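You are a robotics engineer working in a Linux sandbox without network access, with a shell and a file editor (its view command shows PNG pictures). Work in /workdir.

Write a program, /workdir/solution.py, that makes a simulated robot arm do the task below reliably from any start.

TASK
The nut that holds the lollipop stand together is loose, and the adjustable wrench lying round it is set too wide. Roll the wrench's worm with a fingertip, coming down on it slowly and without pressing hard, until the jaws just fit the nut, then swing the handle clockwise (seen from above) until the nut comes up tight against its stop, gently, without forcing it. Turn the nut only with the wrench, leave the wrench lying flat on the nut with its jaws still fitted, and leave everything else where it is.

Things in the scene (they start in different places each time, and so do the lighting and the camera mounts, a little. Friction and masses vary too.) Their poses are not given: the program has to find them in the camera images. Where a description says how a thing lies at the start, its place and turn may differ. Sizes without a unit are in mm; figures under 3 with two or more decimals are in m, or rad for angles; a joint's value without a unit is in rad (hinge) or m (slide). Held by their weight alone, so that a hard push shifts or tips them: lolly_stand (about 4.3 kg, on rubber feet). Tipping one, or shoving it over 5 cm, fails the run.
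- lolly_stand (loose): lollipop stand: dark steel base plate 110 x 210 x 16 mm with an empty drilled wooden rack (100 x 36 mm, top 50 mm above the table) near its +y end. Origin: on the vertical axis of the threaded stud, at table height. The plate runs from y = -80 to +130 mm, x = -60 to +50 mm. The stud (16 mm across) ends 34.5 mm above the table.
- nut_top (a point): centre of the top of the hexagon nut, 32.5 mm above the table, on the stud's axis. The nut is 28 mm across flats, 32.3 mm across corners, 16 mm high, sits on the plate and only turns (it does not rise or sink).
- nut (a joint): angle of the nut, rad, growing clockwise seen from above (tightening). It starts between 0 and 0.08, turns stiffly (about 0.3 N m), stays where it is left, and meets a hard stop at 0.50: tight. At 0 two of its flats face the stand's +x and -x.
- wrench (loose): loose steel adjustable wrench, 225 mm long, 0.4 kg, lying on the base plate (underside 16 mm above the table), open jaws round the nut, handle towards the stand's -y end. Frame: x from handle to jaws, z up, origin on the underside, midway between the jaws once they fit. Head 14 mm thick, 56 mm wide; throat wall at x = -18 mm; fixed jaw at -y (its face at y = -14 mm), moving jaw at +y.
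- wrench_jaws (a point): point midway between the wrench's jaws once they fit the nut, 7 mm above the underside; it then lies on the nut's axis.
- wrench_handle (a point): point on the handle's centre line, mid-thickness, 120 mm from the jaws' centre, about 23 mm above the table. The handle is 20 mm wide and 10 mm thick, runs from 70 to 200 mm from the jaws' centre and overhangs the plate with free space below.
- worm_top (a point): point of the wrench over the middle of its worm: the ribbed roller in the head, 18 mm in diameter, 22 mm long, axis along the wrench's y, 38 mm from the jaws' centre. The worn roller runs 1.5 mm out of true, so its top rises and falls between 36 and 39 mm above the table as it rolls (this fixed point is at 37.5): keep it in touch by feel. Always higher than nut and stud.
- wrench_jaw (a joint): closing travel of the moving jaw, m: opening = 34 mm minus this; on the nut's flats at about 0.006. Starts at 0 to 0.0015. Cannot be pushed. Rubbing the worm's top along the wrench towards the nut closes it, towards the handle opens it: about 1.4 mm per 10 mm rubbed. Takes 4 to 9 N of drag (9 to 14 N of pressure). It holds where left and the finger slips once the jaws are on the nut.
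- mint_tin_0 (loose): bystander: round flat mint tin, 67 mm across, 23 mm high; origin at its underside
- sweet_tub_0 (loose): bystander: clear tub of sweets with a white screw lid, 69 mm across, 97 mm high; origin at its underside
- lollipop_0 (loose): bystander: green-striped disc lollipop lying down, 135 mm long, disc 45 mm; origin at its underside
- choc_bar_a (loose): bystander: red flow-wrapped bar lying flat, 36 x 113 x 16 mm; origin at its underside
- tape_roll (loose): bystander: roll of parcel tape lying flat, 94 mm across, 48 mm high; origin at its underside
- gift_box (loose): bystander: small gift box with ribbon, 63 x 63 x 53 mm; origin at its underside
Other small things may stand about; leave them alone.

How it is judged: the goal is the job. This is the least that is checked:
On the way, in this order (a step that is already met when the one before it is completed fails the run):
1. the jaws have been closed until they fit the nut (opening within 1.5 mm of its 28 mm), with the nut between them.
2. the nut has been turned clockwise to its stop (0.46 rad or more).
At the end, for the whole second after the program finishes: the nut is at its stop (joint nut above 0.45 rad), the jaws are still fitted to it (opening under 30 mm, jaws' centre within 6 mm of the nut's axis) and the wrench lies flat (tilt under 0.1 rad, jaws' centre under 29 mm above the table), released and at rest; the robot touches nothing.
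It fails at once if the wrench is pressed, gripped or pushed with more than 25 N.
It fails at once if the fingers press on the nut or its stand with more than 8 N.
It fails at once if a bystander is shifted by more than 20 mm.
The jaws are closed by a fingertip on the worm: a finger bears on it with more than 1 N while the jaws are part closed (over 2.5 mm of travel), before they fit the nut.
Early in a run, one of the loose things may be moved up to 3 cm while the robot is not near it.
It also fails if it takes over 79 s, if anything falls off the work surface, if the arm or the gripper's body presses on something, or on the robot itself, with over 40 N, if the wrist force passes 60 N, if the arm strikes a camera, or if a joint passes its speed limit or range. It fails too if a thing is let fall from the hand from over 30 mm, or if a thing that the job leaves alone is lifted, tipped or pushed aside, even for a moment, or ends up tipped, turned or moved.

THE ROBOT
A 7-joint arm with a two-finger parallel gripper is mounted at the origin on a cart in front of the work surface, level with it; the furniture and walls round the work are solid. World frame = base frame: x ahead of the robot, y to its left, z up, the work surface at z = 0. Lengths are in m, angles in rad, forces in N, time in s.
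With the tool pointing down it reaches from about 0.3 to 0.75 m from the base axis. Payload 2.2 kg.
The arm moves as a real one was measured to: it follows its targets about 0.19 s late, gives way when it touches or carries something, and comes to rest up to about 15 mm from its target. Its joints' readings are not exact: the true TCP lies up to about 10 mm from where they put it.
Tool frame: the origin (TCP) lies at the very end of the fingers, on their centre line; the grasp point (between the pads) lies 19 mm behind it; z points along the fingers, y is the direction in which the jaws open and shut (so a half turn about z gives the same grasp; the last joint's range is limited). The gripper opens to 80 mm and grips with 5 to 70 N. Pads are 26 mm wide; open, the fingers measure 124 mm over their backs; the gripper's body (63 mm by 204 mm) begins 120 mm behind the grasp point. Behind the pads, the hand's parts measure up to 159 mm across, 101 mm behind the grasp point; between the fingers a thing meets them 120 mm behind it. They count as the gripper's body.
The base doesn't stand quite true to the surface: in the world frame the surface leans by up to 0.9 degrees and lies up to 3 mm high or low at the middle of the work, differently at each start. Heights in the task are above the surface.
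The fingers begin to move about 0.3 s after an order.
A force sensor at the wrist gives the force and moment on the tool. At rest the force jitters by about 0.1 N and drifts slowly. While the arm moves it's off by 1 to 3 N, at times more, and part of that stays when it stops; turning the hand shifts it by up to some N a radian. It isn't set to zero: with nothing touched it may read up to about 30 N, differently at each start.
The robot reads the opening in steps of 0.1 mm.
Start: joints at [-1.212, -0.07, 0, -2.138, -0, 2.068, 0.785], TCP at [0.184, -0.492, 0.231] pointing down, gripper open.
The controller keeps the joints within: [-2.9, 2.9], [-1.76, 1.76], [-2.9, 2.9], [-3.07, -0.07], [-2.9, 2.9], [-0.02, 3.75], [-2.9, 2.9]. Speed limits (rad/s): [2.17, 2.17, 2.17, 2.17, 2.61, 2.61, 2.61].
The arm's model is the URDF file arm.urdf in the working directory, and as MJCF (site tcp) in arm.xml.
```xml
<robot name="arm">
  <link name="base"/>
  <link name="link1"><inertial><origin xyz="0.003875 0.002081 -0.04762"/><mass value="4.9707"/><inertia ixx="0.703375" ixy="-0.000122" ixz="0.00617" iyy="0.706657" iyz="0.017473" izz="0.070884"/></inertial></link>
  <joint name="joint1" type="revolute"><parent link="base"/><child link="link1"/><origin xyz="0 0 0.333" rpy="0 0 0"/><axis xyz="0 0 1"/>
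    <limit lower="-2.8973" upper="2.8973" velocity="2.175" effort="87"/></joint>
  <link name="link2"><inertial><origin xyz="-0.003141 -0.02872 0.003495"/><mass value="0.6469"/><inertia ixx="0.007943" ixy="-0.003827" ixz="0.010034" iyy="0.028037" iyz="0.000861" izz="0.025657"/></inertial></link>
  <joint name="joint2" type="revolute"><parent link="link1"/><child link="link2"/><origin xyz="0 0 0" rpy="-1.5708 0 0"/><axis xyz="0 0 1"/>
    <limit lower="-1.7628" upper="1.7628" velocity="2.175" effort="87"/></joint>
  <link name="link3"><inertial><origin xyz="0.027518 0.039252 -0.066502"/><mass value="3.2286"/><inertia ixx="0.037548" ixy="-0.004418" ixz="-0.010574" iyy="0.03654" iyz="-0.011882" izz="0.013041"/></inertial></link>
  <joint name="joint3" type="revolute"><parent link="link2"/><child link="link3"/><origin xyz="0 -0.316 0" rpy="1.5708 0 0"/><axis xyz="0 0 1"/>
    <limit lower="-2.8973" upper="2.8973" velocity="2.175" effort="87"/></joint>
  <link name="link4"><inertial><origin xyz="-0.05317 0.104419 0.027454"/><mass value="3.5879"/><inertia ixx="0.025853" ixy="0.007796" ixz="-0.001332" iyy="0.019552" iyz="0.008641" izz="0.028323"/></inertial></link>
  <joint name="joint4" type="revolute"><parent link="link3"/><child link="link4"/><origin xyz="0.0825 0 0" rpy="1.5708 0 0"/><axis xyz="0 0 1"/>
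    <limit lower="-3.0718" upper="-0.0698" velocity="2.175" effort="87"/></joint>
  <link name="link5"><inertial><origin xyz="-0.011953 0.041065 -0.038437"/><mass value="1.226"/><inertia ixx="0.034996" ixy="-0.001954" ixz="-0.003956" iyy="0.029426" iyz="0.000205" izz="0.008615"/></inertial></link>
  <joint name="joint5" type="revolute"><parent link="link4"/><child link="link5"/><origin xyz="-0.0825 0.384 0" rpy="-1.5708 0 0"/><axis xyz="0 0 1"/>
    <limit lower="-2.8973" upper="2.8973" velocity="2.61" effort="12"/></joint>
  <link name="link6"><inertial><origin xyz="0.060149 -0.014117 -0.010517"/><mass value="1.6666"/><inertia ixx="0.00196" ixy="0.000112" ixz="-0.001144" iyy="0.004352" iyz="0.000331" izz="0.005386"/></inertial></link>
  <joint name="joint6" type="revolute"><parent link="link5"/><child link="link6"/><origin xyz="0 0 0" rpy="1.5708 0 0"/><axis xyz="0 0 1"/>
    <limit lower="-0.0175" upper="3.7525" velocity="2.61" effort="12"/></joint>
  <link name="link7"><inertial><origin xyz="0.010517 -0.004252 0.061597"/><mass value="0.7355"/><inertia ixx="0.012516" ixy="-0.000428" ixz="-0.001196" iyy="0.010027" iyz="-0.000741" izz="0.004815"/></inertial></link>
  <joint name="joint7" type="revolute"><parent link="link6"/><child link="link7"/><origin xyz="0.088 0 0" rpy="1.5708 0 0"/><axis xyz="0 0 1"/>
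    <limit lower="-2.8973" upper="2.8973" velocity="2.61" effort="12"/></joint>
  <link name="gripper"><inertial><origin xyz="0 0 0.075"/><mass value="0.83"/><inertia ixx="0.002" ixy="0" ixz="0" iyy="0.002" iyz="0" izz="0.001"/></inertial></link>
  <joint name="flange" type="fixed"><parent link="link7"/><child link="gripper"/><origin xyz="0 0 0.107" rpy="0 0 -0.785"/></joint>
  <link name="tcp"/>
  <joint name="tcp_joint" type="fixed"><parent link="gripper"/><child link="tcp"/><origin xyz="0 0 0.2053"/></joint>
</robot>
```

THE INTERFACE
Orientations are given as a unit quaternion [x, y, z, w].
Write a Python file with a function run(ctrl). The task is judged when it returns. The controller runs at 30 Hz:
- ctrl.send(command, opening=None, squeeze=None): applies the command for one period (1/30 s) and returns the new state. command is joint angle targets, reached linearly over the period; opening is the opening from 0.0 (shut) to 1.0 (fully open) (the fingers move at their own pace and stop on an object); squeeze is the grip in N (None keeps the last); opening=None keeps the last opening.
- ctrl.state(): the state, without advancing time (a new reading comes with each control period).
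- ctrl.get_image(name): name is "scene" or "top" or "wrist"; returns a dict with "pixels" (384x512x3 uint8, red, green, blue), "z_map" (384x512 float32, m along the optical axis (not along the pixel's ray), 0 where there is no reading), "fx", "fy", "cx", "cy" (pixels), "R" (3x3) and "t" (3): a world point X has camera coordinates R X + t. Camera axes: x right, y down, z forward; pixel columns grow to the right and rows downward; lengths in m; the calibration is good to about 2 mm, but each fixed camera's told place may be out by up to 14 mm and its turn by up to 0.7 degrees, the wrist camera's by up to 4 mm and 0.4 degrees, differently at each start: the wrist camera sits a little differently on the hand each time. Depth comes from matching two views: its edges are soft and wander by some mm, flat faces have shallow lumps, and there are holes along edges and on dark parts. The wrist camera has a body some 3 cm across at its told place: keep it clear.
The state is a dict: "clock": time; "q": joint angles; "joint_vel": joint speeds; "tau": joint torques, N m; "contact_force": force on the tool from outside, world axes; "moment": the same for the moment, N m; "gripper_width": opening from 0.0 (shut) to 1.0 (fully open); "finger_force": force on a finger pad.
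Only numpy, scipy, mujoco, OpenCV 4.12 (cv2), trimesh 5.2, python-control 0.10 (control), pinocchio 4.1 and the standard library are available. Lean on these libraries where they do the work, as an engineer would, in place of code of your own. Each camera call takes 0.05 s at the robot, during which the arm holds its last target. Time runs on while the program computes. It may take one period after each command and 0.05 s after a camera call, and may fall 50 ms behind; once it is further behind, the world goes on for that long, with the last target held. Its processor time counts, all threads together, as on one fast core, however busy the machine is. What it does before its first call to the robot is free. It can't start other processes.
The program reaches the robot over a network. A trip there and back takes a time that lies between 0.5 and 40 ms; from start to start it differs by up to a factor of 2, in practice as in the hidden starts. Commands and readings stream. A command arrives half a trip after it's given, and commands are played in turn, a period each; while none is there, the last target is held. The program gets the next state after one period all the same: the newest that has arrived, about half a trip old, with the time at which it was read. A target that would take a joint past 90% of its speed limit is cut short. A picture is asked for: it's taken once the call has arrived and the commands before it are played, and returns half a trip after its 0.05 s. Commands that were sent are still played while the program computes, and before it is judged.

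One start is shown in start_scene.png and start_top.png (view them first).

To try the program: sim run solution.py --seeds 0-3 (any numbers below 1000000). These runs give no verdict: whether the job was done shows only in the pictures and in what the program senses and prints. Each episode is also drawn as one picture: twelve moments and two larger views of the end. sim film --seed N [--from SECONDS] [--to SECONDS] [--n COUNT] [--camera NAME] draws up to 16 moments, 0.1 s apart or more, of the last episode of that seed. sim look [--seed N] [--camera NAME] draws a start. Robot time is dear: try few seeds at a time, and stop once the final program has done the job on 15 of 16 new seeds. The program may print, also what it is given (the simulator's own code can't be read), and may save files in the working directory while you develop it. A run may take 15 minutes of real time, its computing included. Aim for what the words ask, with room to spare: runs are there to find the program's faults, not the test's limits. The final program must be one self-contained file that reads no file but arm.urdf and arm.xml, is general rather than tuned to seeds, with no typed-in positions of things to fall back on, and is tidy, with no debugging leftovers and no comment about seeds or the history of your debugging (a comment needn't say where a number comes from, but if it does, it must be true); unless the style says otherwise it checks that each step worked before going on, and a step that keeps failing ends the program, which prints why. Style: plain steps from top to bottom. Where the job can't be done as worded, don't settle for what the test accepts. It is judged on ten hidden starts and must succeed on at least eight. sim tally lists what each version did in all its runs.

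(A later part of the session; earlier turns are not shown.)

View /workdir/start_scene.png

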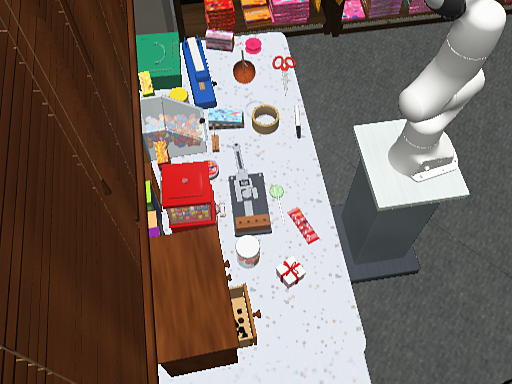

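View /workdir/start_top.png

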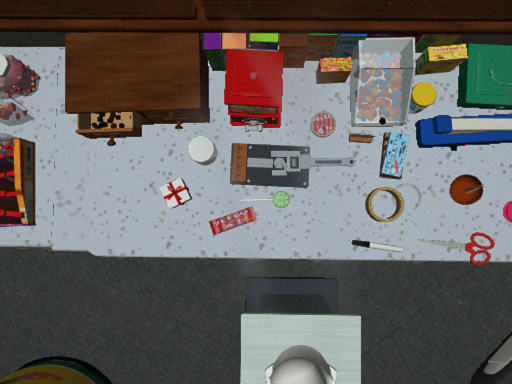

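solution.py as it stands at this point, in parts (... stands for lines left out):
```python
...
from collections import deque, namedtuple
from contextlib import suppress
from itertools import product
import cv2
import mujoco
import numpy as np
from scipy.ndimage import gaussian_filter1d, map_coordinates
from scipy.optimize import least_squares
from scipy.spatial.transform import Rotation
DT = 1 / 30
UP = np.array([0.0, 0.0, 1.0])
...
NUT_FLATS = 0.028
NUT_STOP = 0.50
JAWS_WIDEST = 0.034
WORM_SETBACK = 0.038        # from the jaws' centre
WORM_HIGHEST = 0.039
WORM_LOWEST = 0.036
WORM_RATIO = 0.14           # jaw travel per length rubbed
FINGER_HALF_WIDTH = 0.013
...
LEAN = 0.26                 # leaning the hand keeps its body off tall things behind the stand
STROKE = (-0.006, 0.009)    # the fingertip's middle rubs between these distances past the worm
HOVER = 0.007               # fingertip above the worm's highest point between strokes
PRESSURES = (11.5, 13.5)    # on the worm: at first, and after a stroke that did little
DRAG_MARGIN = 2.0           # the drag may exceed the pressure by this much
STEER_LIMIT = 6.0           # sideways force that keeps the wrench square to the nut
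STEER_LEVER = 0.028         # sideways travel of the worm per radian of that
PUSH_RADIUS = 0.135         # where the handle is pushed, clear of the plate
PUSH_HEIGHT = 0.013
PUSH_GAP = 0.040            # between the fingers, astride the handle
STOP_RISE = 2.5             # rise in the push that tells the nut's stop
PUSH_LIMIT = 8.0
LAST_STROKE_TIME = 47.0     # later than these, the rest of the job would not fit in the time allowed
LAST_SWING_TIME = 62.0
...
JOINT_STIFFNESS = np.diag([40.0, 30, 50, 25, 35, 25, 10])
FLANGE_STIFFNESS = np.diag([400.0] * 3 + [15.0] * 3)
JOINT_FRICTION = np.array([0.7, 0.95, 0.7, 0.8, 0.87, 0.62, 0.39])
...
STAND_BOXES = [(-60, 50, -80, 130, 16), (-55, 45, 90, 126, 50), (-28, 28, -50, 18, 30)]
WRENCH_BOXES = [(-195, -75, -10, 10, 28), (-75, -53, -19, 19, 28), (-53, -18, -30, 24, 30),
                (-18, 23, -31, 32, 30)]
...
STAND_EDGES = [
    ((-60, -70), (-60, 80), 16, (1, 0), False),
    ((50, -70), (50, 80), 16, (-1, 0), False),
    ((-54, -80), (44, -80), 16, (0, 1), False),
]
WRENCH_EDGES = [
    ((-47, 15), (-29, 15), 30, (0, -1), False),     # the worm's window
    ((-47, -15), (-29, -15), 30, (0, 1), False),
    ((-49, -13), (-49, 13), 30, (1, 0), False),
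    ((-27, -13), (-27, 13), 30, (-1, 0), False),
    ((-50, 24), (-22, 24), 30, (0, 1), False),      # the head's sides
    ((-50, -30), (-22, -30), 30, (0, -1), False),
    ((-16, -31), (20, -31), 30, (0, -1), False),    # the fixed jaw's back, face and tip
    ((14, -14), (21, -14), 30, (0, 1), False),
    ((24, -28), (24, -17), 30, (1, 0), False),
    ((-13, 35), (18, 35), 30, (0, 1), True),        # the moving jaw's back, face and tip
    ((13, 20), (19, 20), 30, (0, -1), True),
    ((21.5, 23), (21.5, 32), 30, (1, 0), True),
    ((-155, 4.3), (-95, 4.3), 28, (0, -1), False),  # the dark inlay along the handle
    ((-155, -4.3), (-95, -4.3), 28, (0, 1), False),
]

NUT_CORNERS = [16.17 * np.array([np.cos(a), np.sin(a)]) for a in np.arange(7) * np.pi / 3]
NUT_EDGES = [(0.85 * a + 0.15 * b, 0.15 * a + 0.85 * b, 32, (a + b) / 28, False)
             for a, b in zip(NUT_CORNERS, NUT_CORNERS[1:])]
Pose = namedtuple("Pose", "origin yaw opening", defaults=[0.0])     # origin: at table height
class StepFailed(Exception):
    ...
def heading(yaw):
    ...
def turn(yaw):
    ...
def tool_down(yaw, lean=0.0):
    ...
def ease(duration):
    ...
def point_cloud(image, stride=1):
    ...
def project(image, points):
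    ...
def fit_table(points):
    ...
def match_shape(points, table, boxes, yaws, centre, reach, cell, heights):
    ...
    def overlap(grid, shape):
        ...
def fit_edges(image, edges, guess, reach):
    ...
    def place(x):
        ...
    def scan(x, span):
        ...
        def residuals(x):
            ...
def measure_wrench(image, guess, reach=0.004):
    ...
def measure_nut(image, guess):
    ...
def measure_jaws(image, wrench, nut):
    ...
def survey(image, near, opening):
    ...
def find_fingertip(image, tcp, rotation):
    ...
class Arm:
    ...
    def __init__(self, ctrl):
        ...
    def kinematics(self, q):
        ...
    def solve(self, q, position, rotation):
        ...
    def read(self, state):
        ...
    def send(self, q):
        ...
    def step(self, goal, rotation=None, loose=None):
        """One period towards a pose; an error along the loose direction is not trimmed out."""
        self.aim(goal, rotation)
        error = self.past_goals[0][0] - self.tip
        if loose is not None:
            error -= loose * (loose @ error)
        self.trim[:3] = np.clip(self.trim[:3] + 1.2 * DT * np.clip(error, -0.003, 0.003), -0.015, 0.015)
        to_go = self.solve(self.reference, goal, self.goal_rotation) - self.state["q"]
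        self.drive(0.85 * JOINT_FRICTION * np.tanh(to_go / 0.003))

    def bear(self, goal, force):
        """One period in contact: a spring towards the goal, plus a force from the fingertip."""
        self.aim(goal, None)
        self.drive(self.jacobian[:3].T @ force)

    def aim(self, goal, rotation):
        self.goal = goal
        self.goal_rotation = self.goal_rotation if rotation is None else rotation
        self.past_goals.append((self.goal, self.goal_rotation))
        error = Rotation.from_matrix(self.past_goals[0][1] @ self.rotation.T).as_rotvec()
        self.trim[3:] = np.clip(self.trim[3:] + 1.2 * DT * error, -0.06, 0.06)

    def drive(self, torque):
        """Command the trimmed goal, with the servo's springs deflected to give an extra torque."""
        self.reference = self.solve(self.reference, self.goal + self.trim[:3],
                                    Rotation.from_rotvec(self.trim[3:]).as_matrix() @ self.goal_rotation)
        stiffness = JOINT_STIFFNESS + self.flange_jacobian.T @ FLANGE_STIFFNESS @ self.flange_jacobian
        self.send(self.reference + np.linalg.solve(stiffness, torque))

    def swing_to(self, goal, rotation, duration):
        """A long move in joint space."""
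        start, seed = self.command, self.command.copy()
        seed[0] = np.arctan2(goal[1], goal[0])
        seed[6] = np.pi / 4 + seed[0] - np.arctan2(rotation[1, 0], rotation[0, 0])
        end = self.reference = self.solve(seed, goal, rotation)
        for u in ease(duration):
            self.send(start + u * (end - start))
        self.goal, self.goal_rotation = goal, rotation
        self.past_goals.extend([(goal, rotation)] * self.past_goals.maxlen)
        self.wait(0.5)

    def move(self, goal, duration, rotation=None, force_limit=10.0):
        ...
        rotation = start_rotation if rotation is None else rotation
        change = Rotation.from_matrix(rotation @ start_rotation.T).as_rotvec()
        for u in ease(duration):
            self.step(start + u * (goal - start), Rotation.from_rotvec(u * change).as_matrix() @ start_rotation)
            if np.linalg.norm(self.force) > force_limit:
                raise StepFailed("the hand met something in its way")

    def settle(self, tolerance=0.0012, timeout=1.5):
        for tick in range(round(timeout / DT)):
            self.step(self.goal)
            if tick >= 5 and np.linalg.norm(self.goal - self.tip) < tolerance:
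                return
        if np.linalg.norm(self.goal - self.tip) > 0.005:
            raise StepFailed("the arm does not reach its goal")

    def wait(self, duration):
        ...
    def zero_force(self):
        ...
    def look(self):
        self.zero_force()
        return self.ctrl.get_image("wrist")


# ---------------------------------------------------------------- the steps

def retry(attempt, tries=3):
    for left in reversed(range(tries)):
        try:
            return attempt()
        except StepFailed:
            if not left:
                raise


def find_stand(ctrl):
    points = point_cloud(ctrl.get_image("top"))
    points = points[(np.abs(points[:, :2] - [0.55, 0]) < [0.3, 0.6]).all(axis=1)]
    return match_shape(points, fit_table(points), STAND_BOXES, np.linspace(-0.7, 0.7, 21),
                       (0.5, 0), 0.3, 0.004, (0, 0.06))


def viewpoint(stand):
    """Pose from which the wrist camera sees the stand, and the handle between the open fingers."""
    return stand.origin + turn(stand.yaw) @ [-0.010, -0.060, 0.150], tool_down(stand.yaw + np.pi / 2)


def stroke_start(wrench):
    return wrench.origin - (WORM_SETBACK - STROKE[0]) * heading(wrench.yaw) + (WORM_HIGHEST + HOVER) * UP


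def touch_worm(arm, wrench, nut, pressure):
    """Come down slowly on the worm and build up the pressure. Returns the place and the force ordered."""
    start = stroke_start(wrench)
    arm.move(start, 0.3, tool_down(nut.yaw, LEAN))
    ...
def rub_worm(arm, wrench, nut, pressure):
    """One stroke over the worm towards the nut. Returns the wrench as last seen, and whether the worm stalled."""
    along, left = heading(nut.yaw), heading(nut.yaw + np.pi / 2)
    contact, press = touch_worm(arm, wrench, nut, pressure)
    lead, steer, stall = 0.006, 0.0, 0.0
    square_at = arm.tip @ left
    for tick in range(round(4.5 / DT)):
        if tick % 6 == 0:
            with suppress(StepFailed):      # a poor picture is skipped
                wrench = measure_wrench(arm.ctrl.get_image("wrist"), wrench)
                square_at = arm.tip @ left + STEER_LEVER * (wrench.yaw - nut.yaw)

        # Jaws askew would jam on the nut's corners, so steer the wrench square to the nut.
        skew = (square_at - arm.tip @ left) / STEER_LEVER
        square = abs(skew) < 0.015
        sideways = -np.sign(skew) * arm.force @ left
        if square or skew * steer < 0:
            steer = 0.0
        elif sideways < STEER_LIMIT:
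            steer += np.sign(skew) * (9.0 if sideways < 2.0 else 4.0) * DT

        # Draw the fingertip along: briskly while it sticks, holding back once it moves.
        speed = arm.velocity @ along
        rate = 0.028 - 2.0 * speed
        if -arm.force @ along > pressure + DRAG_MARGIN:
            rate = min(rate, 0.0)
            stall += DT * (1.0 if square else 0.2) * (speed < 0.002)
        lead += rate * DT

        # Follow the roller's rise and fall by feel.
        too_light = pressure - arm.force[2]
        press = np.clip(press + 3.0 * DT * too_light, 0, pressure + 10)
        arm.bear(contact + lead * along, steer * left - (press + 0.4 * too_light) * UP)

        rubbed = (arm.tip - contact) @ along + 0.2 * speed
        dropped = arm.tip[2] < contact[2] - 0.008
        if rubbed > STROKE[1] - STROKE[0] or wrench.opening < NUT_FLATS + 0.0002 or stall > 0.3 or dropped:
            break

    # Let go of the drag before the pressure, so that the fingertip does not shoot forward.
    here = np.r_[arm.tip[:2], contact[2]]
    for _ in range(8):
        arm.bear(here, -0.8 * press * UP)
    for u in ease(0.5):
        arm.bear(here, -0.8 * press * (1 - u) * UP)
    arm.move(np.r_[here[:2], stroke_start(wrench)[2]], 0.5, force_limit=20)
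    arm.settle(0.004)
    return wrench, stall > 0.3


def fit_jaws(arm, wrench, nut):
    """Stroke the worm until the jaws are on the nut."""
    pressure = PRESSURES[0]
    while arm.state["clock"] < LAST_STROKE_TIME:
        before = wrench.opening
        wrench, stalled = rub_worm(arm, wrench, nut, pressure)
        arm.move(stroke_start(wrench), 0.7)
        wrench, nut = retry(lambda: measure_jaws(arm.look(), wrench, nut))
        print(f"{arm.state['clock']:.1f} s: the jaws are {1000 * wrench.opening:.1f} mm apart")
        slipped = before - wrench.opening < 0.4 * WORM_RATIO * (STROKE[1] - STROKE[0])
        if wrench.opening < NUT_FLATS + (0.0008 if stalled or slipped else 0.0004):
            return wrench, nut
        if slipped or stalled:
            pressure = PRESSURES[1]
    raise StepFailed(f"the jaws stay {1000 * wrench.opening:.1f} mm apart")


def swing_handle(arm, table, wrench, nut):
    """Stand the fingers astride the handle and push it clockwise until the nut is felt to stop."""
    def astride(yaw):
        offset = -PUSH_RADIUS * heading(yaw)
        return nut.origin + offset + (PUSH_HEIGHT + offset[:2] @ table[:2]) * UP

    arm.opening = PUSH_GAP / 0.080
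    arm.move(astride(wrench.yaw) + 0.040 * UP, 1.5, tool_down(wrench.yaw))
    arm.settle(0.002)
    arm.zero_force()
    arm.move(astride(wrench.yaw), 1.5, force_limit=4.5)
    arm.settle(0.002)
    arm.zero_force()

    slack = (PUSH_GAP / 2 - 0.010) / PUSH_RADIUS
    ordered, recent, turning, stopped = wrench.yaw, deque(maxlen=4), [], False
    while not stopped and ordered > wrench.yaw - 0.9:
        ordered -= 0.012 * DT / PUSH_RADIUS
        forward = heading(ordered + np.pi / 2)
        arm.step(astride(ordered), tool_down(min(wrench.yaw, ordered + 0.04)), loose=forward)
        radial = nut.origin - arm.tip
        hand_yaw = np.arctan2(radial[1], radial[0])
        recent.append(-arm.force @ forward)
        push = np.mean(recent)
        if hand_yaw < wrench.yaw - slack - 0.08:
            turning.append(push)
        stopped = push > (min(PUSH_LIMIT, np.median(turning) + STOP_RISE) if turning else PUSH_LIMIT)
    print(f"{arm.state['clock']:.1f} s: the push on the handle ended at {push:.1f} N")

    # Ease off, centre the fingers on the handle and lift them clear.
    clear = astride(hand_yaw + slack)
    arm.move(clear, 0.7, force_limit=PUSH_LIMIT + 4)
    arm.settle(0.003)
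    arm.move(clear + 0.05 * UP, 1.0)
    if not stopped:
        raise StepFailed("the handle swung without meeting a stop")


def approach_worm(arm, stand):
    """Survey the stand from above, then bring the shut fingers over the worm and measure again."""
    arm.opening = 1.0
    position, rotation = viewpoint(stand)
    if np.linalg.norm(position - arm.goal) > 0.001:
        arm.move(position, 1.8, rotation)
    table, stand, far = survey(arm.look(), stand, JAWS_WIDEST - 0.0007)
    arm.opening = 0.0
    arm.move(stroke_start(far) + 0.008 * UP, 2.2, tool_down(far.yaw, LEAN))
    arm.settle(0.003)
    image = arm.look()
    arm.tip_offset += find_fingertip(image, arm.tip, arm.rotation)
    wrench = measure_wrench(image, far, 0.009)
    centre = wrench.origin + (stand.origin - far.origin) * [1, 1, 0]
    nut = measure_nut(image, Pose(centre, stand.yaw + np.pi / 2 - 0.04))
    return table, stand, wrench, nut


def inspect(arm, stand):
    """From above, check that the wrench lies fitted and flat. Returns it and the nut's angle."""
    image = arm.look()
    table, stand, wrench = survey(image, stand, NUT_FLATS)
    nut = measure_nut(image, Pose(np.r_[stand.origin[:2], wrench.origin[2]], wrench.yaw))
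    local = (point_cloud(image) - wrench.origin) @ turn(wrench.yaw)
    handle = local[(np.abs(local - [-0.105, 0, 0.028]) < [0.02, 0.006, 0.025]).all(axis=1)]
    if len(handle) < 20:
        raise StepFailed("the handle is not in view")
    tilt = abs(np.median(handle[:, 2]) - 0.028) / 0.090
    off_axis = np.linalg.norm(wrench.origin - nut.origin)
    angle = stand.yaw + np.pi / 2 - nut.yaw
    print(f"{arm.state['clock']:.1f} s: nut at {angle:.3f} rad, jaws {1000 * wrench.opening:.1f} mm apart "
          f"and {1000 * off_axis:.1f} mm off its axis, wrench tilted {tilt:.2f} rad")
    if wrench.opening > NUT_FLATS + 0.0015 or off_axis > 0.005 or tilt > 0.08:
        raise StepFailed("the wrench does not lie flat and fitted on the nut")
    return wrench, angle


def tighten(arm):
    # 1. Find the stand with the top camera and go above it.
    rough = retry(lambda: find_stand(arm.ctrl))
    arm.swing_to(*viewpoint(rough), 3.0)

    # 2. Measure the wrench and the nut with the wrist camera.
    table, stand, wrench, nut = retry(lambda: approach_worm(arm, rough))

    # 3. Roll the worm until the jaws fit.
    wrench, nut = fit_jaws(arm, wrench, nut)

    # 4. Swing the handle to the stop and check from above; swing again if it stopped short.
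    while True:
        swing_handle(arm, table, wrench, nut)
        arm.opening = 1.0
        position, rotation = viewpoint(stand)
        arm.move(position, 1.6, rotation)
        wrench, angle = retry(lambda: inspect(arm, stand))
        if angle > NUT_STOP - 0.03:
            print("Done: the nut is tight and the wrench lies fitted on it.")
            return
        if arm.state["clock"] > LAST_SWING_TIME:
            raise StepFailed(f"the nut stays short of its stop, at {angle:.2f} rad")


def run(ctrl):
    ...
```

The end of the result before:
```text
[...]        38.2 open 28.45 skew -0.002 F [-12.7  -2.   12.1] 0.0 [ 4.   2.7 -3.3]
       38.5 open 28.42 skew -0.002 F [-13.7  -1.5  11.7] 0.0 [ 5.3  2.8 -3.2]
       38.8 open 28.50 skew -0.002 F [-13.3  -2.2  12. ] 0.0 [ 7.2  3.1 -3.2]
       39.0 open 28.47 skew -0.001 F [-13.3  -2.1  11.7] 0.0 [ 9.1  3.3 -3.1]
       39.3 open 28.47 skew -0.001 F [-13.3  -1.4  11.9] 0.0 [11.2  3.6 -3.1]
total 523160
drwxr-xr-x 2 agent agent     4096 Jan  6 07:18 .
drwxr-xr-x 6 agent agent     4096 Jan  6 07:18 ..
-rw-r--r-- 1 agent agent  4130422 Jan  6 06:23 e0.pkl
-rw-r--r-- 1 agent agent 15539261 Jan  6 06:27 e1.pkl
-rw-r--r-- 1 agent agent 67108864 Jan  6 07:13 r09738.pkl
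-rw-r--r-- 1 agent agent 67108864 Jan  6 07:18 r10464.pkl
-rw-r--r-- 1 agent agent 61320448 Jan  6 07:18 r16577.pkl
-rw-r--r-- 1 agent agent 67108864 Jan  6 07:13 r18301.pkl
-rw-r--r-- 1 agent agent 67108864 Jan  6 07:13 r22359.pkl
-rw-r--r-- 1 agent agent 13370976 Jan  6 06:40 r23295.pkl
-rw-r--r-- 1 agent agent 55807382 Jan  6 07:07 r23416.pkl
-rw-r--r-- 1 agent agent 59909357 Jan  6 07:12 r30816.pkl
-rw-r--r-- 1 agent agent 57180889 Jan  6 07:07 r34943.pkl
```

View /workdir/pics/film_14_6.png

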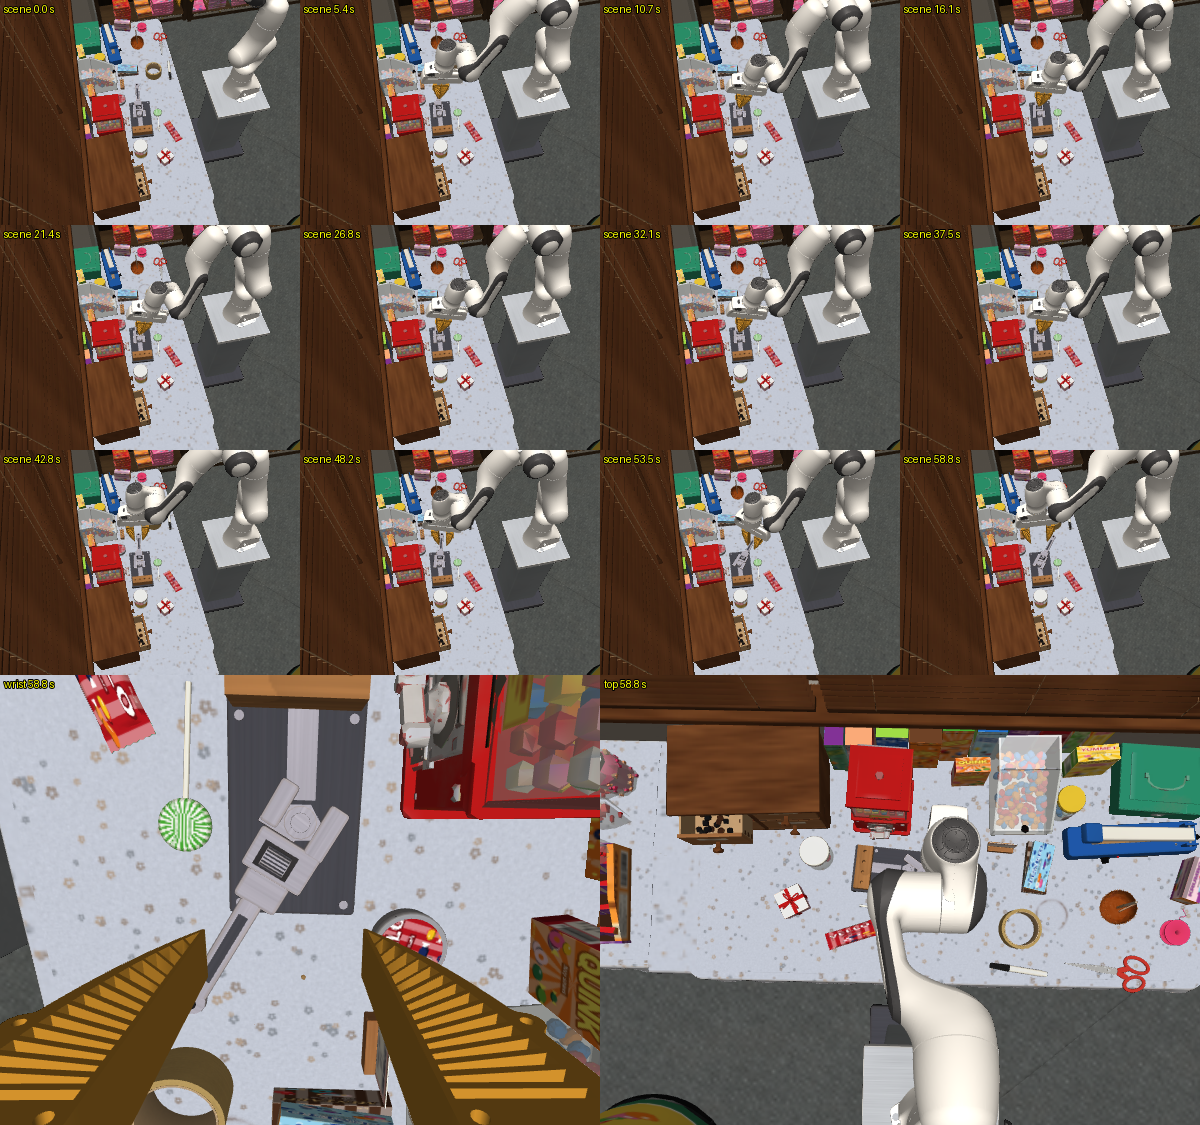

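```bash
cd /workdir; python3 - <<'E'
exec(open('ed.py').read())
rep('''    arm.move(stroke_start(far) + 0.008 * UP, 2.2, tool_down(far.yaw, LEAN))
''','''    arm.move(arm.goal - 0.010 * UP, 0.8, tool_down(far.yaw, LEAN))
    arm.move(stroke_start(far) + 0.008 * UP, 1.7)
''')
rep('''    return match_shape(points, fit_table(points), STAND_BOXES, np.linspace(-0.7, 0.7, 21),
                       (0.5, 0), 0.3, 0.004, (0, 0.06))
''','''    stand = match_shape(points, fit_table(points), STAND_BOXES, np.linspace(-0.7, 0.7, 21),
                        (0.5, 0), 0.3, 0.004, (0, 0.06))
    return stand._replace(origin=stand.origin * [1, 1, 0])
''')
rep('def find_stand(ctrl):\n','def find_stand(ctrl):\n    """The stand\'s rough pose, searched for over the part of the counter the arm can reach."""\n')
rep('def inspect(','def check_result(');rep('inspect(arm, stand))','check_result(arm, stand))')
rep('''    arm.move(np.r_[here[:2], stroke_start''','''    print(f"{arm.state['clock']:.1f} s: the fingertip moved {1000 * (arm.tip - contact) @ along:.0f} mm along the worm")
    arm.move(np.r_[here[:2], stroke_start''')
between('        slipped = before','    raise StepFailed(f"the jaws stay','''        excess = wrench.opening - NUT_FLATS
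        blocked = stalled or before - wrench.opening < 0.4 * WORM_RATIO * (STROKE[1] - STROKE[0])
        if excess < 0.0004 or (blocked and excess < (0.0008 if pressure == PRESSURES[0] else 0.0011)):
            return wrench, nut
        if blocked:
            pressure = PRESSURES[1]
''')
rep('"""Stroke the worm until the jaws are on the nut."""','"""Stroke the worm until the jaws measure the nut\'s size, or nearly so and close no further."""')
rep('def retry(attempt, tries=3):\n','def retry(attempt, tries=3):\n    """The attempt\'s result; its failure is passed on once the tries are used up."""\n')
rep('def stroke_start(wrench):\n','def stroke_start(wrench):\n    """Where the fingertip hovers before a stroke."""\n')
rep('def swing_to(','def travel_to(');rep('arm.swing_to(','arm.travel_to(')
rep('''    def settle(self, tolerance=0.0012, timeout=1.5):
        for tick in range(round(timeout / DT)):''','''    def settle(self, tolerance):
        """Close in on the goal, for 1.5 s at most."""
        for tick in range(round(1.5 / DT)):''')
rep('''    def aim(self, goal, rotation):
''','''    def aim(self, goal, rotation):
        """Set the goal and trim the hand's turn; the oldest past goal is where the lagging arm is due."""
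''')
rep('''        to_go = self.solve''','''
        # Help each joint over most of its friction, the way it has to go.
        to_go = self.solve''')
rep('''    slack = (PUSH_GAP''','''    # Push along the arc until the force rises above what turning the nut has been taking.
    slack = (PUSH_GAP''')
rep('# the dark inlay along the handle','# the handle\'s dark inlay')
save()
E
grep -v '#DBG' work.py > solution.py; python3 -m pyflakes solution.py; awk 'length>120' solution.py; cat solution.py
```

```text
"""Fit the adjustable wrench to the nut by rolling its worm, then tighten the nut.

The top camera finds the stand roughly; the wrist camera measures the stand, the
wrench and the jaws' opening. The shut fingertips roll the worm under force
control, then an open finger pushes the handle round until the force rises.
Units are m, rad, N and s, except in the shape tables, which are in mm.
"""
from collections import deque, namedtuple
from contextlib import suppress
from itertools import product

import cv2
import mujoco
import numpy as np
from scipy.ndimage import gaussian_filter1d, map_coordinates
from scipy.optimize import least_squares
from scipy.spatial.transform import Rotation

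DT = 1 / 30
UP = np.array([0.0, 0.0, 1.0])

# The job
NUT_FLATS = 0.028
NUT_STOP = 0.50
JAWS_WIDEST = 0.034
WORM_SETBACK = 0.038        # from the jaws' centre
WORM_HIGHEST = 0.039
WORM_LOWEST = 0.036
WORM_RATIO = 0.14           # jaw travel per length rubbed
FINGER_HALF_WIDTH = 0.013

# How it is done
LEAN = 0.26                 # leaning the hand keeps its body off tall things behind the stand
STROKE = (-0.006, 0.009)    # the fingertip's middle rubs between these distances past the worm
HOVER = 0.007               # fingertip above the worm's highest point between strokes
PRESSURES = (11.5, 13.5)    # on the worm: at first, and after a stroke that did little
DRAG_MARGIN = 2.0           # the drag may exceed the pressure by this much
STEER_LIMIT = 6.0           # sideways force that keeps the wrench square to the nut
STEER_LEVER = 0.028         # sideways travel of the worm per radian of that
PUSH_RADIUS = 0.135         # where the handle is pushed, clear of the plate
PUSH_HEIGHT = 0.013
PUSH_GAP = 0.040            # between the fingers, astride the handle
STOP_RISE = 2.5             # rise in the push that tells the nut's stop
PUSH_LIMIT = 8.0
LAST_STROKE_TIME = 47.0     # later than these, the rest of the job would not fit in the time allowed
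LAST_SWING_TIME = 62.0

# The arm's servo, fitted to its torque readings: a spring at each joint, one at the flange, dry friction
JOINT_STIFFNESS = np.diag([40.0, 30, 50, 25, 35, 25, 10])
FLANGE_STIFFNESS = np.diag([400.0] * 3 + [15.0] * 3)
JOINT_FRICTION = np.array([0.7, 0.95, 0.7, 0.8, 0.87, 0.62, 0.39])

# Shapes seen from above: (x from, x to, y from, y to, height)
STAND_BOXES = [(-60, 50, -80, 130, 16), (-55, 45, 90, 126, 50), (-28, 28, -50, 18, 30)]
WRENCH_BOXES = [(-195, -75, -10, 10, 28), (-75, -53, -19, 19, 28), (-53, -18, -30, 24, 30),
                (-18, 23, -31, 32, 30)]

# Straight edges: (start, end, height, direction from light to dark, moves with the jaw)
STAND_EDGES = [
    ((-60, -70), (-60, 80), 16, (1, 0), False),
    ((50, -70), (50, 80), 16, (-1, 0), False),
    ((-54, -80), (44, -80), 16, (0, 1), False),
]
WRENCH_EDGES = [
    ((-47, 15), (-29, 15), 30, (0, -1), False),     # the worm's window
    ((-47, -15), (-29, -15), 30, (0, 1), False),
    ((-49, -13), (-49, 13), 30, (1, 0), False),
    ((-27, -13), (-27, 13), 30, (-1, 0), False),
    ((-50, 24), (-22, 24), 30, (0, 1), False),      # the head's sides
    ((-50, -30), (-22, -30), 30, (0, -1), False),
    ((-16, -31), (20, -31), 30, (0, -1), False),    # the fixed jaw's back, face and tip
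    ((14, -14), (21, -14), 30, (0, 1), False),
    ((24, -28), (24, -17), 30, (1, 0), False),
    ((-13, 35), (18, 35), 30, (0, 1), True),        # the moving jaw's back, face and tip
    ((13, 20), (19, 20), 30, (0, -1), True),
    ((21.5, 23), (21.5, 32), 30, (1, 0), True),
    ((-155, 4.3), (-95, 4.3), 28, (0, -1), False),  # the handle's dark inlay
    ((-155, -4.3), (-95, -4.3), 28, (0, 1), False),
]

NUT_CORNERS = [16.17 * np.array([np.cos(a), np.sin(a)]) for a in np.arange(7) * np.pi / 3]
NUT_EDGES = [(0.85 * a + 0.15 * b, 0.15 * a + 0.85 * b, 32, (a + b) / 28, False)
             for a, b in zip(NUT_CORNERS, NUT_CORNERS[1:])]

Pose = namedtuple("Pose", "origin yaw opening", defaults=[0.0])     # origin: at table height


class StepFailed(Exception):
    pass


def heading(yaw):
    return np.array([np.cos(yaw), np.sin(yaw), 0.0])


def turn(yaw):
    return Rotation.from_rotvec(yaw * UP).as_matrix()


def tool_down(yaw, lean=0.0):
    """Fingers down with the tool's x along yaw, the hand leant to the left of that."""
    return turn(yaw) @ Rotation.from_rotvec([np.pi - lean, 0, 0]).as_matrix()


def ease(duration):
    """One value a period, rising smoothly to 1."""
    u = np.linspace(0, 1, max(2, round(duration / DT)) + 1)[1:]
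    return u * u * (3 - 2 * u)


# ---------------------------------------------------------------- seeing

def point_cloud(image, stride=1):
    """World points of the pixels that have a depth."""
    v, u = stride * np.array(np.nonzero(image["z_map"][::stride, ::stride]))
    rays = np.c_[(u - image["cx"]) / image["fx"], (v - image["cy"]) / image["fy"], np.ones(len(u))]
    return (rays * image["z_map"][v, u, None] - image["t"]) @ image["R"]


def project(image, points):
    """Rows, columns and depths of world points."""
    x, y, z = np.moveaxis(points @ image["R"].T + image["t"], -1, 0)
    return image["fy"] * y / z + image["cy"], image["fx"] * x / z + image["cx"], z


def fit_table(points):
    """Coefficients of the work surface: z = (x, y, 1) . table."""
    points = points[np.abs(points[:, 2]) < 0.04][::7]
    basis = np.c_[points[:, :2], np.ones(len(points))]
    table = np.array([0, 0, np.percentile(points[:, 2], 35)])
    for band in (0.008, 0.006, 0.004, 0.003, 0.002):
        flat = np.abs(basis @ table - points[:, 2]) < band
        table = np.linalg.lstsq(basis[flat], points[flat, 2], rcond=None)[0]
    return table


def match_shape(points, table, boxes, yaws, centre, reach, cell, heights):
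    """Best pose of a shape in the height map within reach of centre, heights clipped to a range."""
    pad = int(np.abs(np.array(boxes)[:, :4]).max() / 1000 / cell) + 12
    size = 2 * (int(reach / cell) + pad) + 1
    corner = np.asarray(centre[:2]) - size * cell / 2
    index = np.floor((points[:, :2] - corner) / cell).astype(int)
    inside = ((index >= 0) & (index < size)).all(axis=1)
    cells = index[inside] @ [size, 1]
    above = np.clip(points[inside, 2] - points[inside, :2] @ table[:2] - table[2], *heights) - heights[0]
    count = np.bincount(cells, minlength=size * size)
    height_map = np.bincount(cells, above, size * size) / np.maximum(count, 1)
    height_map, known = np.float32([height_map, count > 0]).reshape(2, size, size)

    def overlap(grid, shape):
        return cv2.matchTemplate(grid, shape, cv2.TM_CCORR)

    gx, gy = np.mgrid[-pad:pad + 1, -pad:pad + 1] * cell * 1000
    best = (np.inf,)
    for yaw in yaws:
        x, y = gx * np.cos(yaw) + gy * np.sin(yaw), gy * np.cos(yaw) - gx * np.sin(yaw)
        shape = np.zeros(x.shape, np.float32)
        for x0, x1, y0, y1, top in boxes:
            shape[(x > x0) & (x < x1) & (y > y0) & (y < y1)] = np.clip(top / 1000, *heights) - heights[0]
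        mask = cv2.dilate(np.float32(shape > 0), np.ones((9, 9)))
        in_view = overlap(known, shape ** 2)
        squares = overlap(height_map ** 2, mask) - 2 * overlap(height_map, shape) + in_view
        misfit = squares / np.maximum(in_view, 1e-9) + (in_view < 0.3 * np.sum(shape ** 2)) * np.float32(1e9)
        score, _, (col, row), _ = cv2.minMaxLoc(misfit)
        if score < best[0]:
            best = (score, corner + (np.array([row, col]) + pad + 0.5) * cell, yaw)
    score, xy, yaw = best
    if score > 0.6:
        raise StepFailed(f"nothing in view has the shape looked for (misfit {score:.2f})")
    return Pose(np.r_[xy, xy @ table[:2] + table[2]], yaw)


def fit_edges(image, edges, guess, reach):
    """Pose (and opening, if it has a jaw) of a shape within reach of a guess, from the picture's edges."""
    samples = [(np.r_[xy, z] / 1000, np.r_[normal, 0.0], moves)
               for start, end, z, normal, moves in edges
               for xy in np.linspace(start, end, int(np.hypot(*np.subtract(end, start))))]
    local, normals, moving = map(np.array, zip(*samples))
    grey = np.float32(image["pixels"]).mean(axis=2)
    nearest = cv2.erode(np.where(image["z_map"] > 0, image["z_map"], np.float32(9)), np.ones((7, 7)))
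    pitch = 0.0001

    def place(x):
        points = local + np.outer(moving, [0, x[3] - JAWS_WIDEST, 0])
        return points @ turn(x[2]).T + [x[0], x[1], guess.origin[2]]

    def scan(x, span):
        """How fast the brightness drops across each edge point, and 0 where a finger hides it."""
        across, offsets = normals @ turn(x[2]).T, np.arange(-span, span + pitch, pitch)
        rows, cols, z = project(image, place(x)[:, None] + offsets[:, None] * across[:, None])
        profiles = map_coordinates(grey, [rows, cols], order=1, mode="nearest")
        drop = -gaussian_filter1d(profiles, 4, axis=1, order=1, mode="nearest") / np.median(profiles)
        return drop * (map_coordinates(nearest, [rows, cols], order=0) > z - 0.02), across, offsets

    # Try every shift and small turn, so that no edge is mistaken for its neighbour.
    x = np.r_[guess.origin[:2], guess.yaw, guess.opening]
    drop, across, offsets = scan(x, 1.5 * reach)
    strength = gaussian_filter1d(np.clip(drop, -0.03, 0.03), 4, axis=1)
    shifts = np.linspace(-reach, reach, 2 * round(reach / 0.0008) + 1)
    trials = np.array(list(product(shifts, shifts, np.linspace(-0.06, 0.06, 7))))
    moved = trials @ np.c_[across[:, :2], np.cross(local, normals)[:, 2]].T
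    columns = np.clip(np.round((moved - offsets[0]) / pitch).astype(int), 0, len(offsets) - 1)
    x[:3] += trials[strength[np.arange(len(local)), columns].sum(axis=1).argmax()]

    for span in (0.0025, 0.0012):
        drop, across, offsets = scan(x, span)
        seen = drop.max(axis=1) > 0.006
        if seen.sum() < 20 or (moving.any() and (seen & moving).sum() < 15):
            raise StepFailed("too few edges are in view")
        found = place(x) + offsets[drop.argmax(axis=1), None] * across
        start = x

        def residuals(x):
            """Distances from the edges in mm, and a weak pull that pins whatever they leave free."""
            return np.r_[1000 * ((place(x) - found) * across).sum(axis=1)[seen], (x - start) * [100, 100, 1, 100]]

        x = least_squares(residuals, start, loss="cauchy", f_scale=0.4, x_scale=[1, 1, 20, 1], ftol=1e-4).x
    if np.median(np.abs(residuals(x)[:-4])) > 0.45:
        raise StepFailed("the edges in view do not fit the shape")
    return Pose(np.r_[x[:2], guess.origin[2]], x[2], x[3])


def measure_wrench(image, guess, reach=0.004):
    """The wrench near a guess: its height from the depth of its head, the rest from its edges."""
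    local = (point_cloud(image, 2) - guess.origin) @ turn(guess.yaw)
    on_head = (np.abs(local - [-0.015, -0.023, 0.030]) < [0.033, 0.004, 0.008]).all(axis=1)
    if on_head.sum() < 15:
        raise StepFailed("the wrench's head is not where it was expected")
    origin = guess.origin + (np.median(local[on_head, 2]) - 0.030) * UP
    return fit_edges(image, WRENCH_EDGES, guess._replace(origin=origin), reach)


def measure_nut(image, guess):
    return fit_edges(image, NUT_EDGES, guess, 0.004)


def measure_jaws(image, wrench, nut):
    return measure_wrench(image, wrench), measure_nut(image, nut)


def survey(image, near, opening):
    """Table, stand and wrench in a wrist picture taken from above."""
    points = point_cloud(image)
    points = points[points[:, 2] < 0.08]
    table = fit_table(points)
    stand = match_shape(points, table, STAND_BOXES, near.yaw + np.linspace(-0.24, 0.24, 13),
                        near.origin, 0.07, 0.003, (0, 0.06))
    stand = fit_edges(image, STAND_EDGES, stand, 0.011)
    wrench = match_shape(points, table, WRENCH_BOXES, stand.yaw + np.pi / 2 + np.linspace(-0.7, 0.25, 33),
                         stand.origin, 0.012, 0.002, (0.019, 0.028))
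    return table, stand, measure_wrench(image, wrench._replace(opening=opening))


def find_fingertip(image, tcp, rotation):
    """Where the wrist camera sees the shut fingertips, from the TCP, in the tool frame."""
    local = (point_cloud(image) - tcp) @ rotation
    fingers = local[(np.abs(local - [0.01, 0, -0.04]) < [0.012, 0.04, 0.02]).all(axis=1)]
    if len(fingers) < 300:
        raise StepFailed("the wrist camera does not see the fingers")
    return np.array([np.percentile(fingers[:, 0], 90) - FINGER_HALF_WIDTH,
                     np.percentile(fingers[:, 1], [5, 95]).mean(), 0.0])


# ---------------------------------------------------------------- moving

class Arm:
    """Steers the fingertip, trimming out the soft servo's sag and friction from the joint readings."""

    def __init__(self, ctrl):
        self.ctrl = ctrl
        self.model = mujoco.MjModel.from_xml_path("arm.xml")
        self.data = mujoco.MjData(self.model)
        self.tip_offset = np.zeros(3)
        self.force_zero = np.zeros(3)
        self.trim = np.zeros(6)
        self.opening = 1.0
        self.read(ctrl.state())
        self.command = self.reference = self.state["q"].copy()
        self.goal, self.goal_rotation = self.tip, self.rotation
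        self.past_goals = deque([(self.goal, self.goal_rotation)], maxlen=6)

    def kinematics(self, q):
        self.data.qpos[:] = q
        mujoco.mj_kinematics(self.model, self.data)
        mujoco.mj_comPos(self.model, self.data)
        jacobian = np.zeros((6, 7))
        mujoco.mj_jacSite(self.model, self.data, jacobian[:3], jacobian[3:], 0)
        rotation = self.data.site_xmat[0].reshape(3, 3).copy()
        return self.data.site_xpos[0] + rotation @ self.tip_offset, rotation, jacobian

    def solve(self, q, position, rotation):
        """Joint angles for a pose, starting from q and leaving the third joint alone."""
        q, used = q.copy(), [0, 1, 3, 4, 5, 6]
        for _ in range(20):
            p, r, jacobian = self.kinematics(q)
            error = np.r_[position - p, Rotation.from_matrix(rotation @ r.T).as_rotvec()]
            if np.abs(error).max() < 1e-5:
                return q
            q[used] += np.linalg.solve(jacobian[:, used], error)
        raise StepFailed("a pose is out of the arm's reach")

    def read(self, state):
        self.state = state
        self.tip, self.rotation, self.jacobian = self.kinematics(state["q"])
        self.flange_jacobian = np.zeros((6, 7))
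        mujoco.mj_jacBody(self.model, self.data, self.flange_jacobian[:3], self.flange_jacobian[3:],
                          self.model.body("gripper").id)
        self.velocity = self.jacobian[:3] @ state["joint_vel"]
        self.force = state["contact_force"] - self.force_zero

    def send(self, q):
        self.command = q
        self.read(self.ctrl.send(q, opening=self.opening, squeeze=40))

    def step(self, goal, rotation=None, loose=None):
        """One period towards a pose; an error along the loose direction is not trimmed out."""
        self.aim(goal, rotation)
        error = self.past_goals[0][0] - self.tip
        if loose is not None:
            error -= loose * (loose @ error)
        self.trim[:3] = np.clip(self.trim[:3] + 1.2 * DT * np.clip(error, -0.003, 0.003), -0.015, 0.015)

        # Help each joint over most of its friction, the way it has to go.
        to_go = self.solve(self.reference, goal, self.goal_rotation) - self.state["q"]
        self.drive(0.85 * JOINT_FRICTION * np.tanh(to_go / 0.003))

    def bear(self, goal, force):
        """One period in contact: a spring towards the goal, plus a force from the fingertip."""
        self.aim(goal, None)
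        self.drive(self.jacobian[:3].T @ force)

    def aim(self, goal, rotation):
        """Set the goal and trim the hand's turn; the oldest past goal is where the lagging arm is due."""
        self.goal = goal
        self.goal_rotation = self.goal_rotation if rotation is None else rotation
        self.past_goals.append((self.goal, self.goal_rotation))
        error = Rotation.from_matrix(self.past_goals[0][1] @ self.rotation.T).as_rotvec()
        self.trim[3:] = np.clip(self.trim[3:] + 1.2 * DT * error, -0.06, 0.06)

    def drive(self, torque):
        """Command the trimmed goal, with the servo's springs deflected to give an extra torque."""
        self.reference = self.solve(self.reference, self.goal + self.trim[:3],
                                    Rotation.from_rotvec(self.trim[3:]).as_matrix() @ self.goal_rotation)
        stiffness = JOINT_STIFFNESS + self.flange_jacobian.T @ FLANGE_STIFFNESS @ self.flange_jacobian
        self.send(self.reference + np.linalg.solve(stiffness, torque))

    def travel_to(self, goal, rotation, duration):
        """A long move in joint space."""
        start, seed = self.command, self.command.copy()
        seed[0] = np.arctan2(goal[1], goal[0])
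        seed[6] = np.pi / 4 + seed[0] - np.arctan2(rotation[1, 0], rotation[0, 0])
        end = self.reference = self.solve(seed, goal, rotation)
        for u in ease(duration):
            self.send(start + u * (end - start))
        self.goal, self.goal_rotation = goal, rotation
        self.past_goals.extend([(goal, rotation)] * self.past_goals.maxlen)
        self.wait(0.5)

    def move(self, goal, duration, rotation=None, force_limit=10.0):
        """A straight move through free space."""
        start, start_rotation = self.goal, self.goal_rotation
        rotation = start_rotation if rotation is None else rotation
        change = Rotation.from_matrix(rotation @ start_rotation.T).as_rotvec()
        for u in ease(duration):
            self.step(start + u * (goal - start), Rotation.from_rotvec(u * change).as_matrix() @ start_rotation)
            if np.linalg.norm(self.force) > force_limit:
                raise StepFailed("the hand met something in its way")

    def settle(self, tolerance):
        """Close in on the goal, for 1.5 s at most."""
        for tick in range(round(1.5 / DT)):
            self.step(self.goal)
            if tick >= 5 and np.linalg.norm(self.goal - self.tip) < tolerance:
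                return
        if np.linalg.norm(self.goal - self.tip) > 0.005:
            raise StepFailed("the arm does not reach its goal")

    def wait(self, duration):
        for _ in range(round(duration / DT)):
            self.send(self.command)

    def zero_force(self):
        """Come to rest and take the force sensor's reading as zero."""
        readings = []
        for _ in range(9):
            self.send(self.command)
            readings.append(self.state["contact_force"])
        self.force_zero = np.mean(readings[3:], axis=0)
        self.read(self.state)

    def look(self):
        self.zero_force()
        return self.ctrl.get_image("wrist")


# ---------------------------------------------------------------- the steps

def retry(attempt, tries=3):
    """The attempt's result; its failure is passed on once the tries are used up."""
    for left in reversed(range(tries)):
        try:
            return attempt()
        except StepFailed:
            if not left:
                raise


def find_stand(ctrl):
    """The stand's rough pose, searched for over the part of the counter the arm can reach."""
    points = point_cloud(ctrl.get_image("top"))
    points = points[(np.abs(points[:, :2] - [0.55, 0]) < [0.3, 0.6]).all(axis=1)]
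    stand = match_shape(points, fit_table(points), STAND_BOXES, np.linspace(-0.7, 0.7, 21),
                        (0.5, 0), 0.3, 0.004, (0, 0.06))
    return stand._replace(origin=stand.origin * [1, 1, 0])


def viewpoint(stand):
    """Pose from which the wrist camera sees the stand, and the handle between the open fingers."""
    return stand.origin + turn(stand.yaw) @ [-0.010, -0.060, 0.150], tool_down(stand.yaw + np.pi / 2)


def stroke_start(wrench):
    """Where the fingertip hovers before a stroke."""
    return wrench.origin - (WORM_SETBACK - STROKE[0]) * heading(wrench.yaw) + (WORM_HIGHEST + HOVER) * UP


def touch_worm(arm, wrench, nut, pressure):
    """Come down slowly on the worm and build up the pressure. Returns the place and the force ordered."""
    start = stroke_start(wrench)
    arm.move(start, 0.3, tool_down(nut.yaw, LEAN))
    arm.settle(0.002)
    while arm.force[2] < 1.5:
        if arm.goal[2] < wrench.origin[2] + WORM_LOWEST - 0.012:
            raise StepFailed("the fingertip did not meet the worm")
        arm.step(arm.goal - 0.008 * DT * UP)
    contact = np.r_[start[:2], arm.tip[2]]
    for u in ease(0.8):
        arm.bear(contact, -u * (pressure + 1.0) * UP)
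    return contact, pressure + 1.0


def rub_worm(arm, wrench, nut, pressure):
    """One stroke over the worm towards the nut. Returns the wrench as last seen, and whether the worm stalled."""
    along, left = heading(nut.yaw), heading(nut.yaw + np.pi / 2)
    contact, press = touch_worm(arm, wrench, nut, pressure)
    lead, steer, stall = 0.006, 0.0, 0.0
    square_at = arm.tip @ left
    for tick in range(round(4.5 / DT)):
        if tick % 6 == 0:
            with suppress(StepFailed):      # a poor picture is skipped
                wrench = measure_wrench(arm.ctrl.get_image("wrist"), wrench)
                square_at = arm.tip @ left + STEER_LEVER * (wrench.yaw - nut.yaw)

        # Jaws askew would jam on the nut's corners, so steer the wrench square to the nut.
        skew = (square_at - arm.tip @ left) / STEER_LEVER
        square = abs(skew) < 0.015
        sideways = -np.sign(skew) * arm.force @ left
        if square or skew * steer < 0:
            steer = 0.0
        elif sideways < STEER_LIMIT:
            steer += np.sign(skew) * (9.0 if sideways < 2.0 else 4.0) * DT

        # Draw the fingertip along: briskly while it sticks, holding back once it moves.
        speed = arm.velocity @ along
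        rate = 0.028 - 2.0 * speed
        if -arm.force @ along > pressure + DRAG_MARGIN:
            rate = min(rate, 0.0)
            stall += DT * (1.0 if square else 0.2) * (speed < 0.002)
        lead += rate * DT

        # Follow the roller's rise and fall by feel.
        too_light = pressure - arm.force[2]
        press = np.clip(press + 3.0 * DT * too_light, 0, pressure + 10)
        arm.bear(contact + lead * along, steer * left - (press + 0.4 * too_light) * UP)

        rubbed = (arm.tip - contact) @ along + 0.2 * speed
        dropped = arm.tip[2] < contact[2] - 0.008
        if rubbed > STROKE[1] - STROKE[0] or wrench.opening < NUT_FLATS + 0.0002 or stall > 0.3 or dropped:
            break

    # Let go of the drag before the pressure, so that the fingertip does not shoot forward.
    here = np.r_[arm.tip[:2], contact[2]]
    for _ in range(8):
        arm.bear(here, -0.8 * press * UP)
    for u in ease(0.5):
        arm.bear(here, -0.8 * press * (1 - u) * UP)
    print(f"{arm.state['clock']:.1f} s: the fingertip moved {1000 * (arm.tip - contact) @ along:.0f} mm along the worm")
    arm.move(np.r_[here[:2], stroke_start(wrench)[2]], 0.5, force_limit=20)
    arm.settle(0.004)
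    return wrench, stall > 0.3


def fit_jaws(arm, wrench, nut):
    """Stroke the worm until the jaws measure the nut's size, or nearly so and close no further."""
    pressure = PRESSURES[0]
    while arm.state["clock"] < LAST_STROKE_TIME:
        before = wrench.opening
        wrench, stalled = rub_worm(arm, wrench, nut, pressure)
        arm.move(stroke_start(wrench), 0.7)
        wrench, nut = retry(lambda: measure_jaws(arm.look(), wrench, nut))
        print(f"{arm.state['clock']:.1f} s: the jaws are {1000 * wrench.opening:.1f} mm apart")
        excess = wrench.opening - NUT_FLATS
        blocked = stalled or before - wrench.opening < 0.4 * WORM_RATIO * (STROKE[1] - STROKE[0])
        if excess < 0.0004 or (blocked and excess < (0.0008 if pressure == PRESSURES[0] else 0.0011)):
            return wrench, nut
        if blocked:
            pressure = PRESSURES[1]
    raise StepFailed(f"the jaws stay {1000 * wrench.opening:.1f} mm apart")


def swing_handle(arm, table, wrench, nut):
    """Stand the fingers astride the handle and push it clockwise until the nut is felt to stop."""
    def astride(yaw):
        offset = -PUSH_RADIUS * heading(yaw)
        return nut.origin + offset + (PUSH_HEIGHT + offset[:2] @ table[:2]) * UP

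    arm.opening = PUSH_GAP / 0.080
    arm.move(astride(wrench.yaw) + 0.040 * UP, 1.5, tool_down(wrench.yaw))
    arm.settle(0.002)
    arm.zero_force()
    arm.move(astride(wrench.yaw), 1.5, force_limit=4.5)
    arm.settle(0.002)
    arm.zero_force()

    # Push along the arc until the force rises above what turning the nut has been taking.
    slack = (PUSH_GAP / 2 - 0.010) / PUSH_RADIUS
    ordered, recent, turning, stopped = wrench.yaw, deque(maxlen=4), [], False
    while not stopped and ordered > wrench.yaw - 0.9:
        ordered -= 0.012 * DT / PUSH_RADIUS
        forward = heading(ordered + np.pi / 2)
        arm.step(astride(ordered), tool_down(min(wrench.yaw, ordered + 0.04)), loose=forward)
        radial = nut.origin - arm.tip
        hand_yaw = np.arctan2(radial[1], radial[0])
        recent.append(-arm.force @ forward)
        push = np.mean(recent)
        if hand_yaw < wrench.yaw - slack - 0.08:
            turning.append(push)
        stopped = push > (min(PUSH_LIMIT, np.median(turning) + STOP_RISE) if turning else PUSH_LIMIT)
    print(f"{arm.state['clock']:.1f} s: the push on the handle ended at {push:.1f} N")

    # Ease off, centre the fingers on the handle and lift them clear.
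    clear = astride(hand_yaw + slack)
    arm.move(clear, 0.7, force_limit=PUSH_LIMIT + 4)
    arm.settle(0.003)
    arm.move(clear + 0.05 * UP, 1.0)
    if not stopped:
        raise StepFailed("the handle swung without meeting a stop")


def approach_worm(arm, stand):
    """Survey the stand from above, then bring the shut fingers over the worm and measure again."""
    arm.opening = 1.0
    position, rotation = viewpoint(stand)
    if np.linalg.norm(position - arm.goal) > 0.001:
        arm.move(position, 1.8, rotation)
    table, stand, far = survey(arm.look(), stand, JAWS_WIDEST - 0.0007)
    arm.opening = 0.0
    arm.move(arm.goal - 0.010 * UP, 0.8, tool_down(far.yaw, LEAN))
    arm.move(stroke_start(far) + 0.008 * UP, 1.7)
    arm.settle(0.003)
    image = arm.look()
    arm.tip_offset += find_fingertip(image, arm.tip, arm.rotation)
    wrench = measure_wrench(image, far, 0.009)
    centre = wrench.origin + (stand.origin - far.origin) * [1, 1, 0]
    nut = measure_nut(image, Pose(centre, stand.yaw + np.pi / 2 - 0.04))
    return table, stand, wrench, nut


def check_result(arm, stand):
    """From above, check that the wrench lies fitted and flat. Returns it and the nut's angle."""
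    image = arm.look()
    table, stand, wrench = survey(image, stand, NUT_FLATS)
    nut = measure_nut(image, Pose(np.r_[stand.origin[:2], wrench.origin[2]], wrench.yaw))
    local = (point_cloud(image) - wrench.origin) @ turn(wrench.yaw)
    handle = local[(np.abs(local - [-0.105, 0, 0.028]) < [0.02, 0.006, 0.025]).all(axis=1)]
    if len(handle) < 20:
        raise StepFailed("the handle is not in view")
    tilt = abs(np.median(handle[:, 2]) - 0.028) / 0.090
    off_axis = np.linalg.norm(wrench.origin - nut.origin)
    angle = stand.yaw + np.pi / 2 - nut.yaw
    print(f"{arm.state['clock']:.1f} s: nut at {angle:.3f} rad, jaws {1000 * wrench.opening:.1f} mm apart "
          f"and {1000 * off_axis:.1f} mm off its axis, wrench tilted {tilt:.2f} rad")
    if wrench.opening > NUT_FLATS + 0.0015 or off_axis > 0.005 or tilt > 0.08:
        raise StepFailed("the wrench does not lie flat and fitted on the nut")
    return wrench, angle


def tighten(arm):
    # 1. Find the stand with the top camera and go above it.
    rough = retry(lambda: find_stand(arm.ctrl))
    arm.travel_to(*viewpoint(rough), 3.0)

    # 2. Measure the wrench and the nut with the wrist camera.
    table, stand, wrench, nut = retry(lambda: approach_worm(arm, rough))

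    # 3. Roll the worm until the jaws fit.
    wrench, nut = fit_jaws(arm, wrench, nut)

    # 4. Swing the handle to the stop and check from above; swing again if it stopped short.
    while True:
        swing_handle(arm, table, wrench, nut)
        arm.opening = 1.0
        position, rotation = viewpoint(stand)
        arm.move(position, 1.6, rotation)
        wrench, angle = retry(lambda: check_result(arm, stand))
        if angle > NUT_STOP - 0.03:
            print("Done: the nut is tight and the wrench lies fitted on it.")
            return
        if arm.state["clock"] > LAST_SWING_TIME:
            raise StepFailed(f"the nut stays short of its stop, at {angle:.2f} rad")


def run(ctrl):
    arm = Arm(ctrl)
    try:
        tighten(arm)
    except StepFailed as failure:
        print(f"Stopped: {failure}")
        if arm.tip[2] < 0.08:
            arm.move(arm.tip + 0.06 * UP, 1.0, force_limit=np.inf)
    arm.wait(0.3)
```

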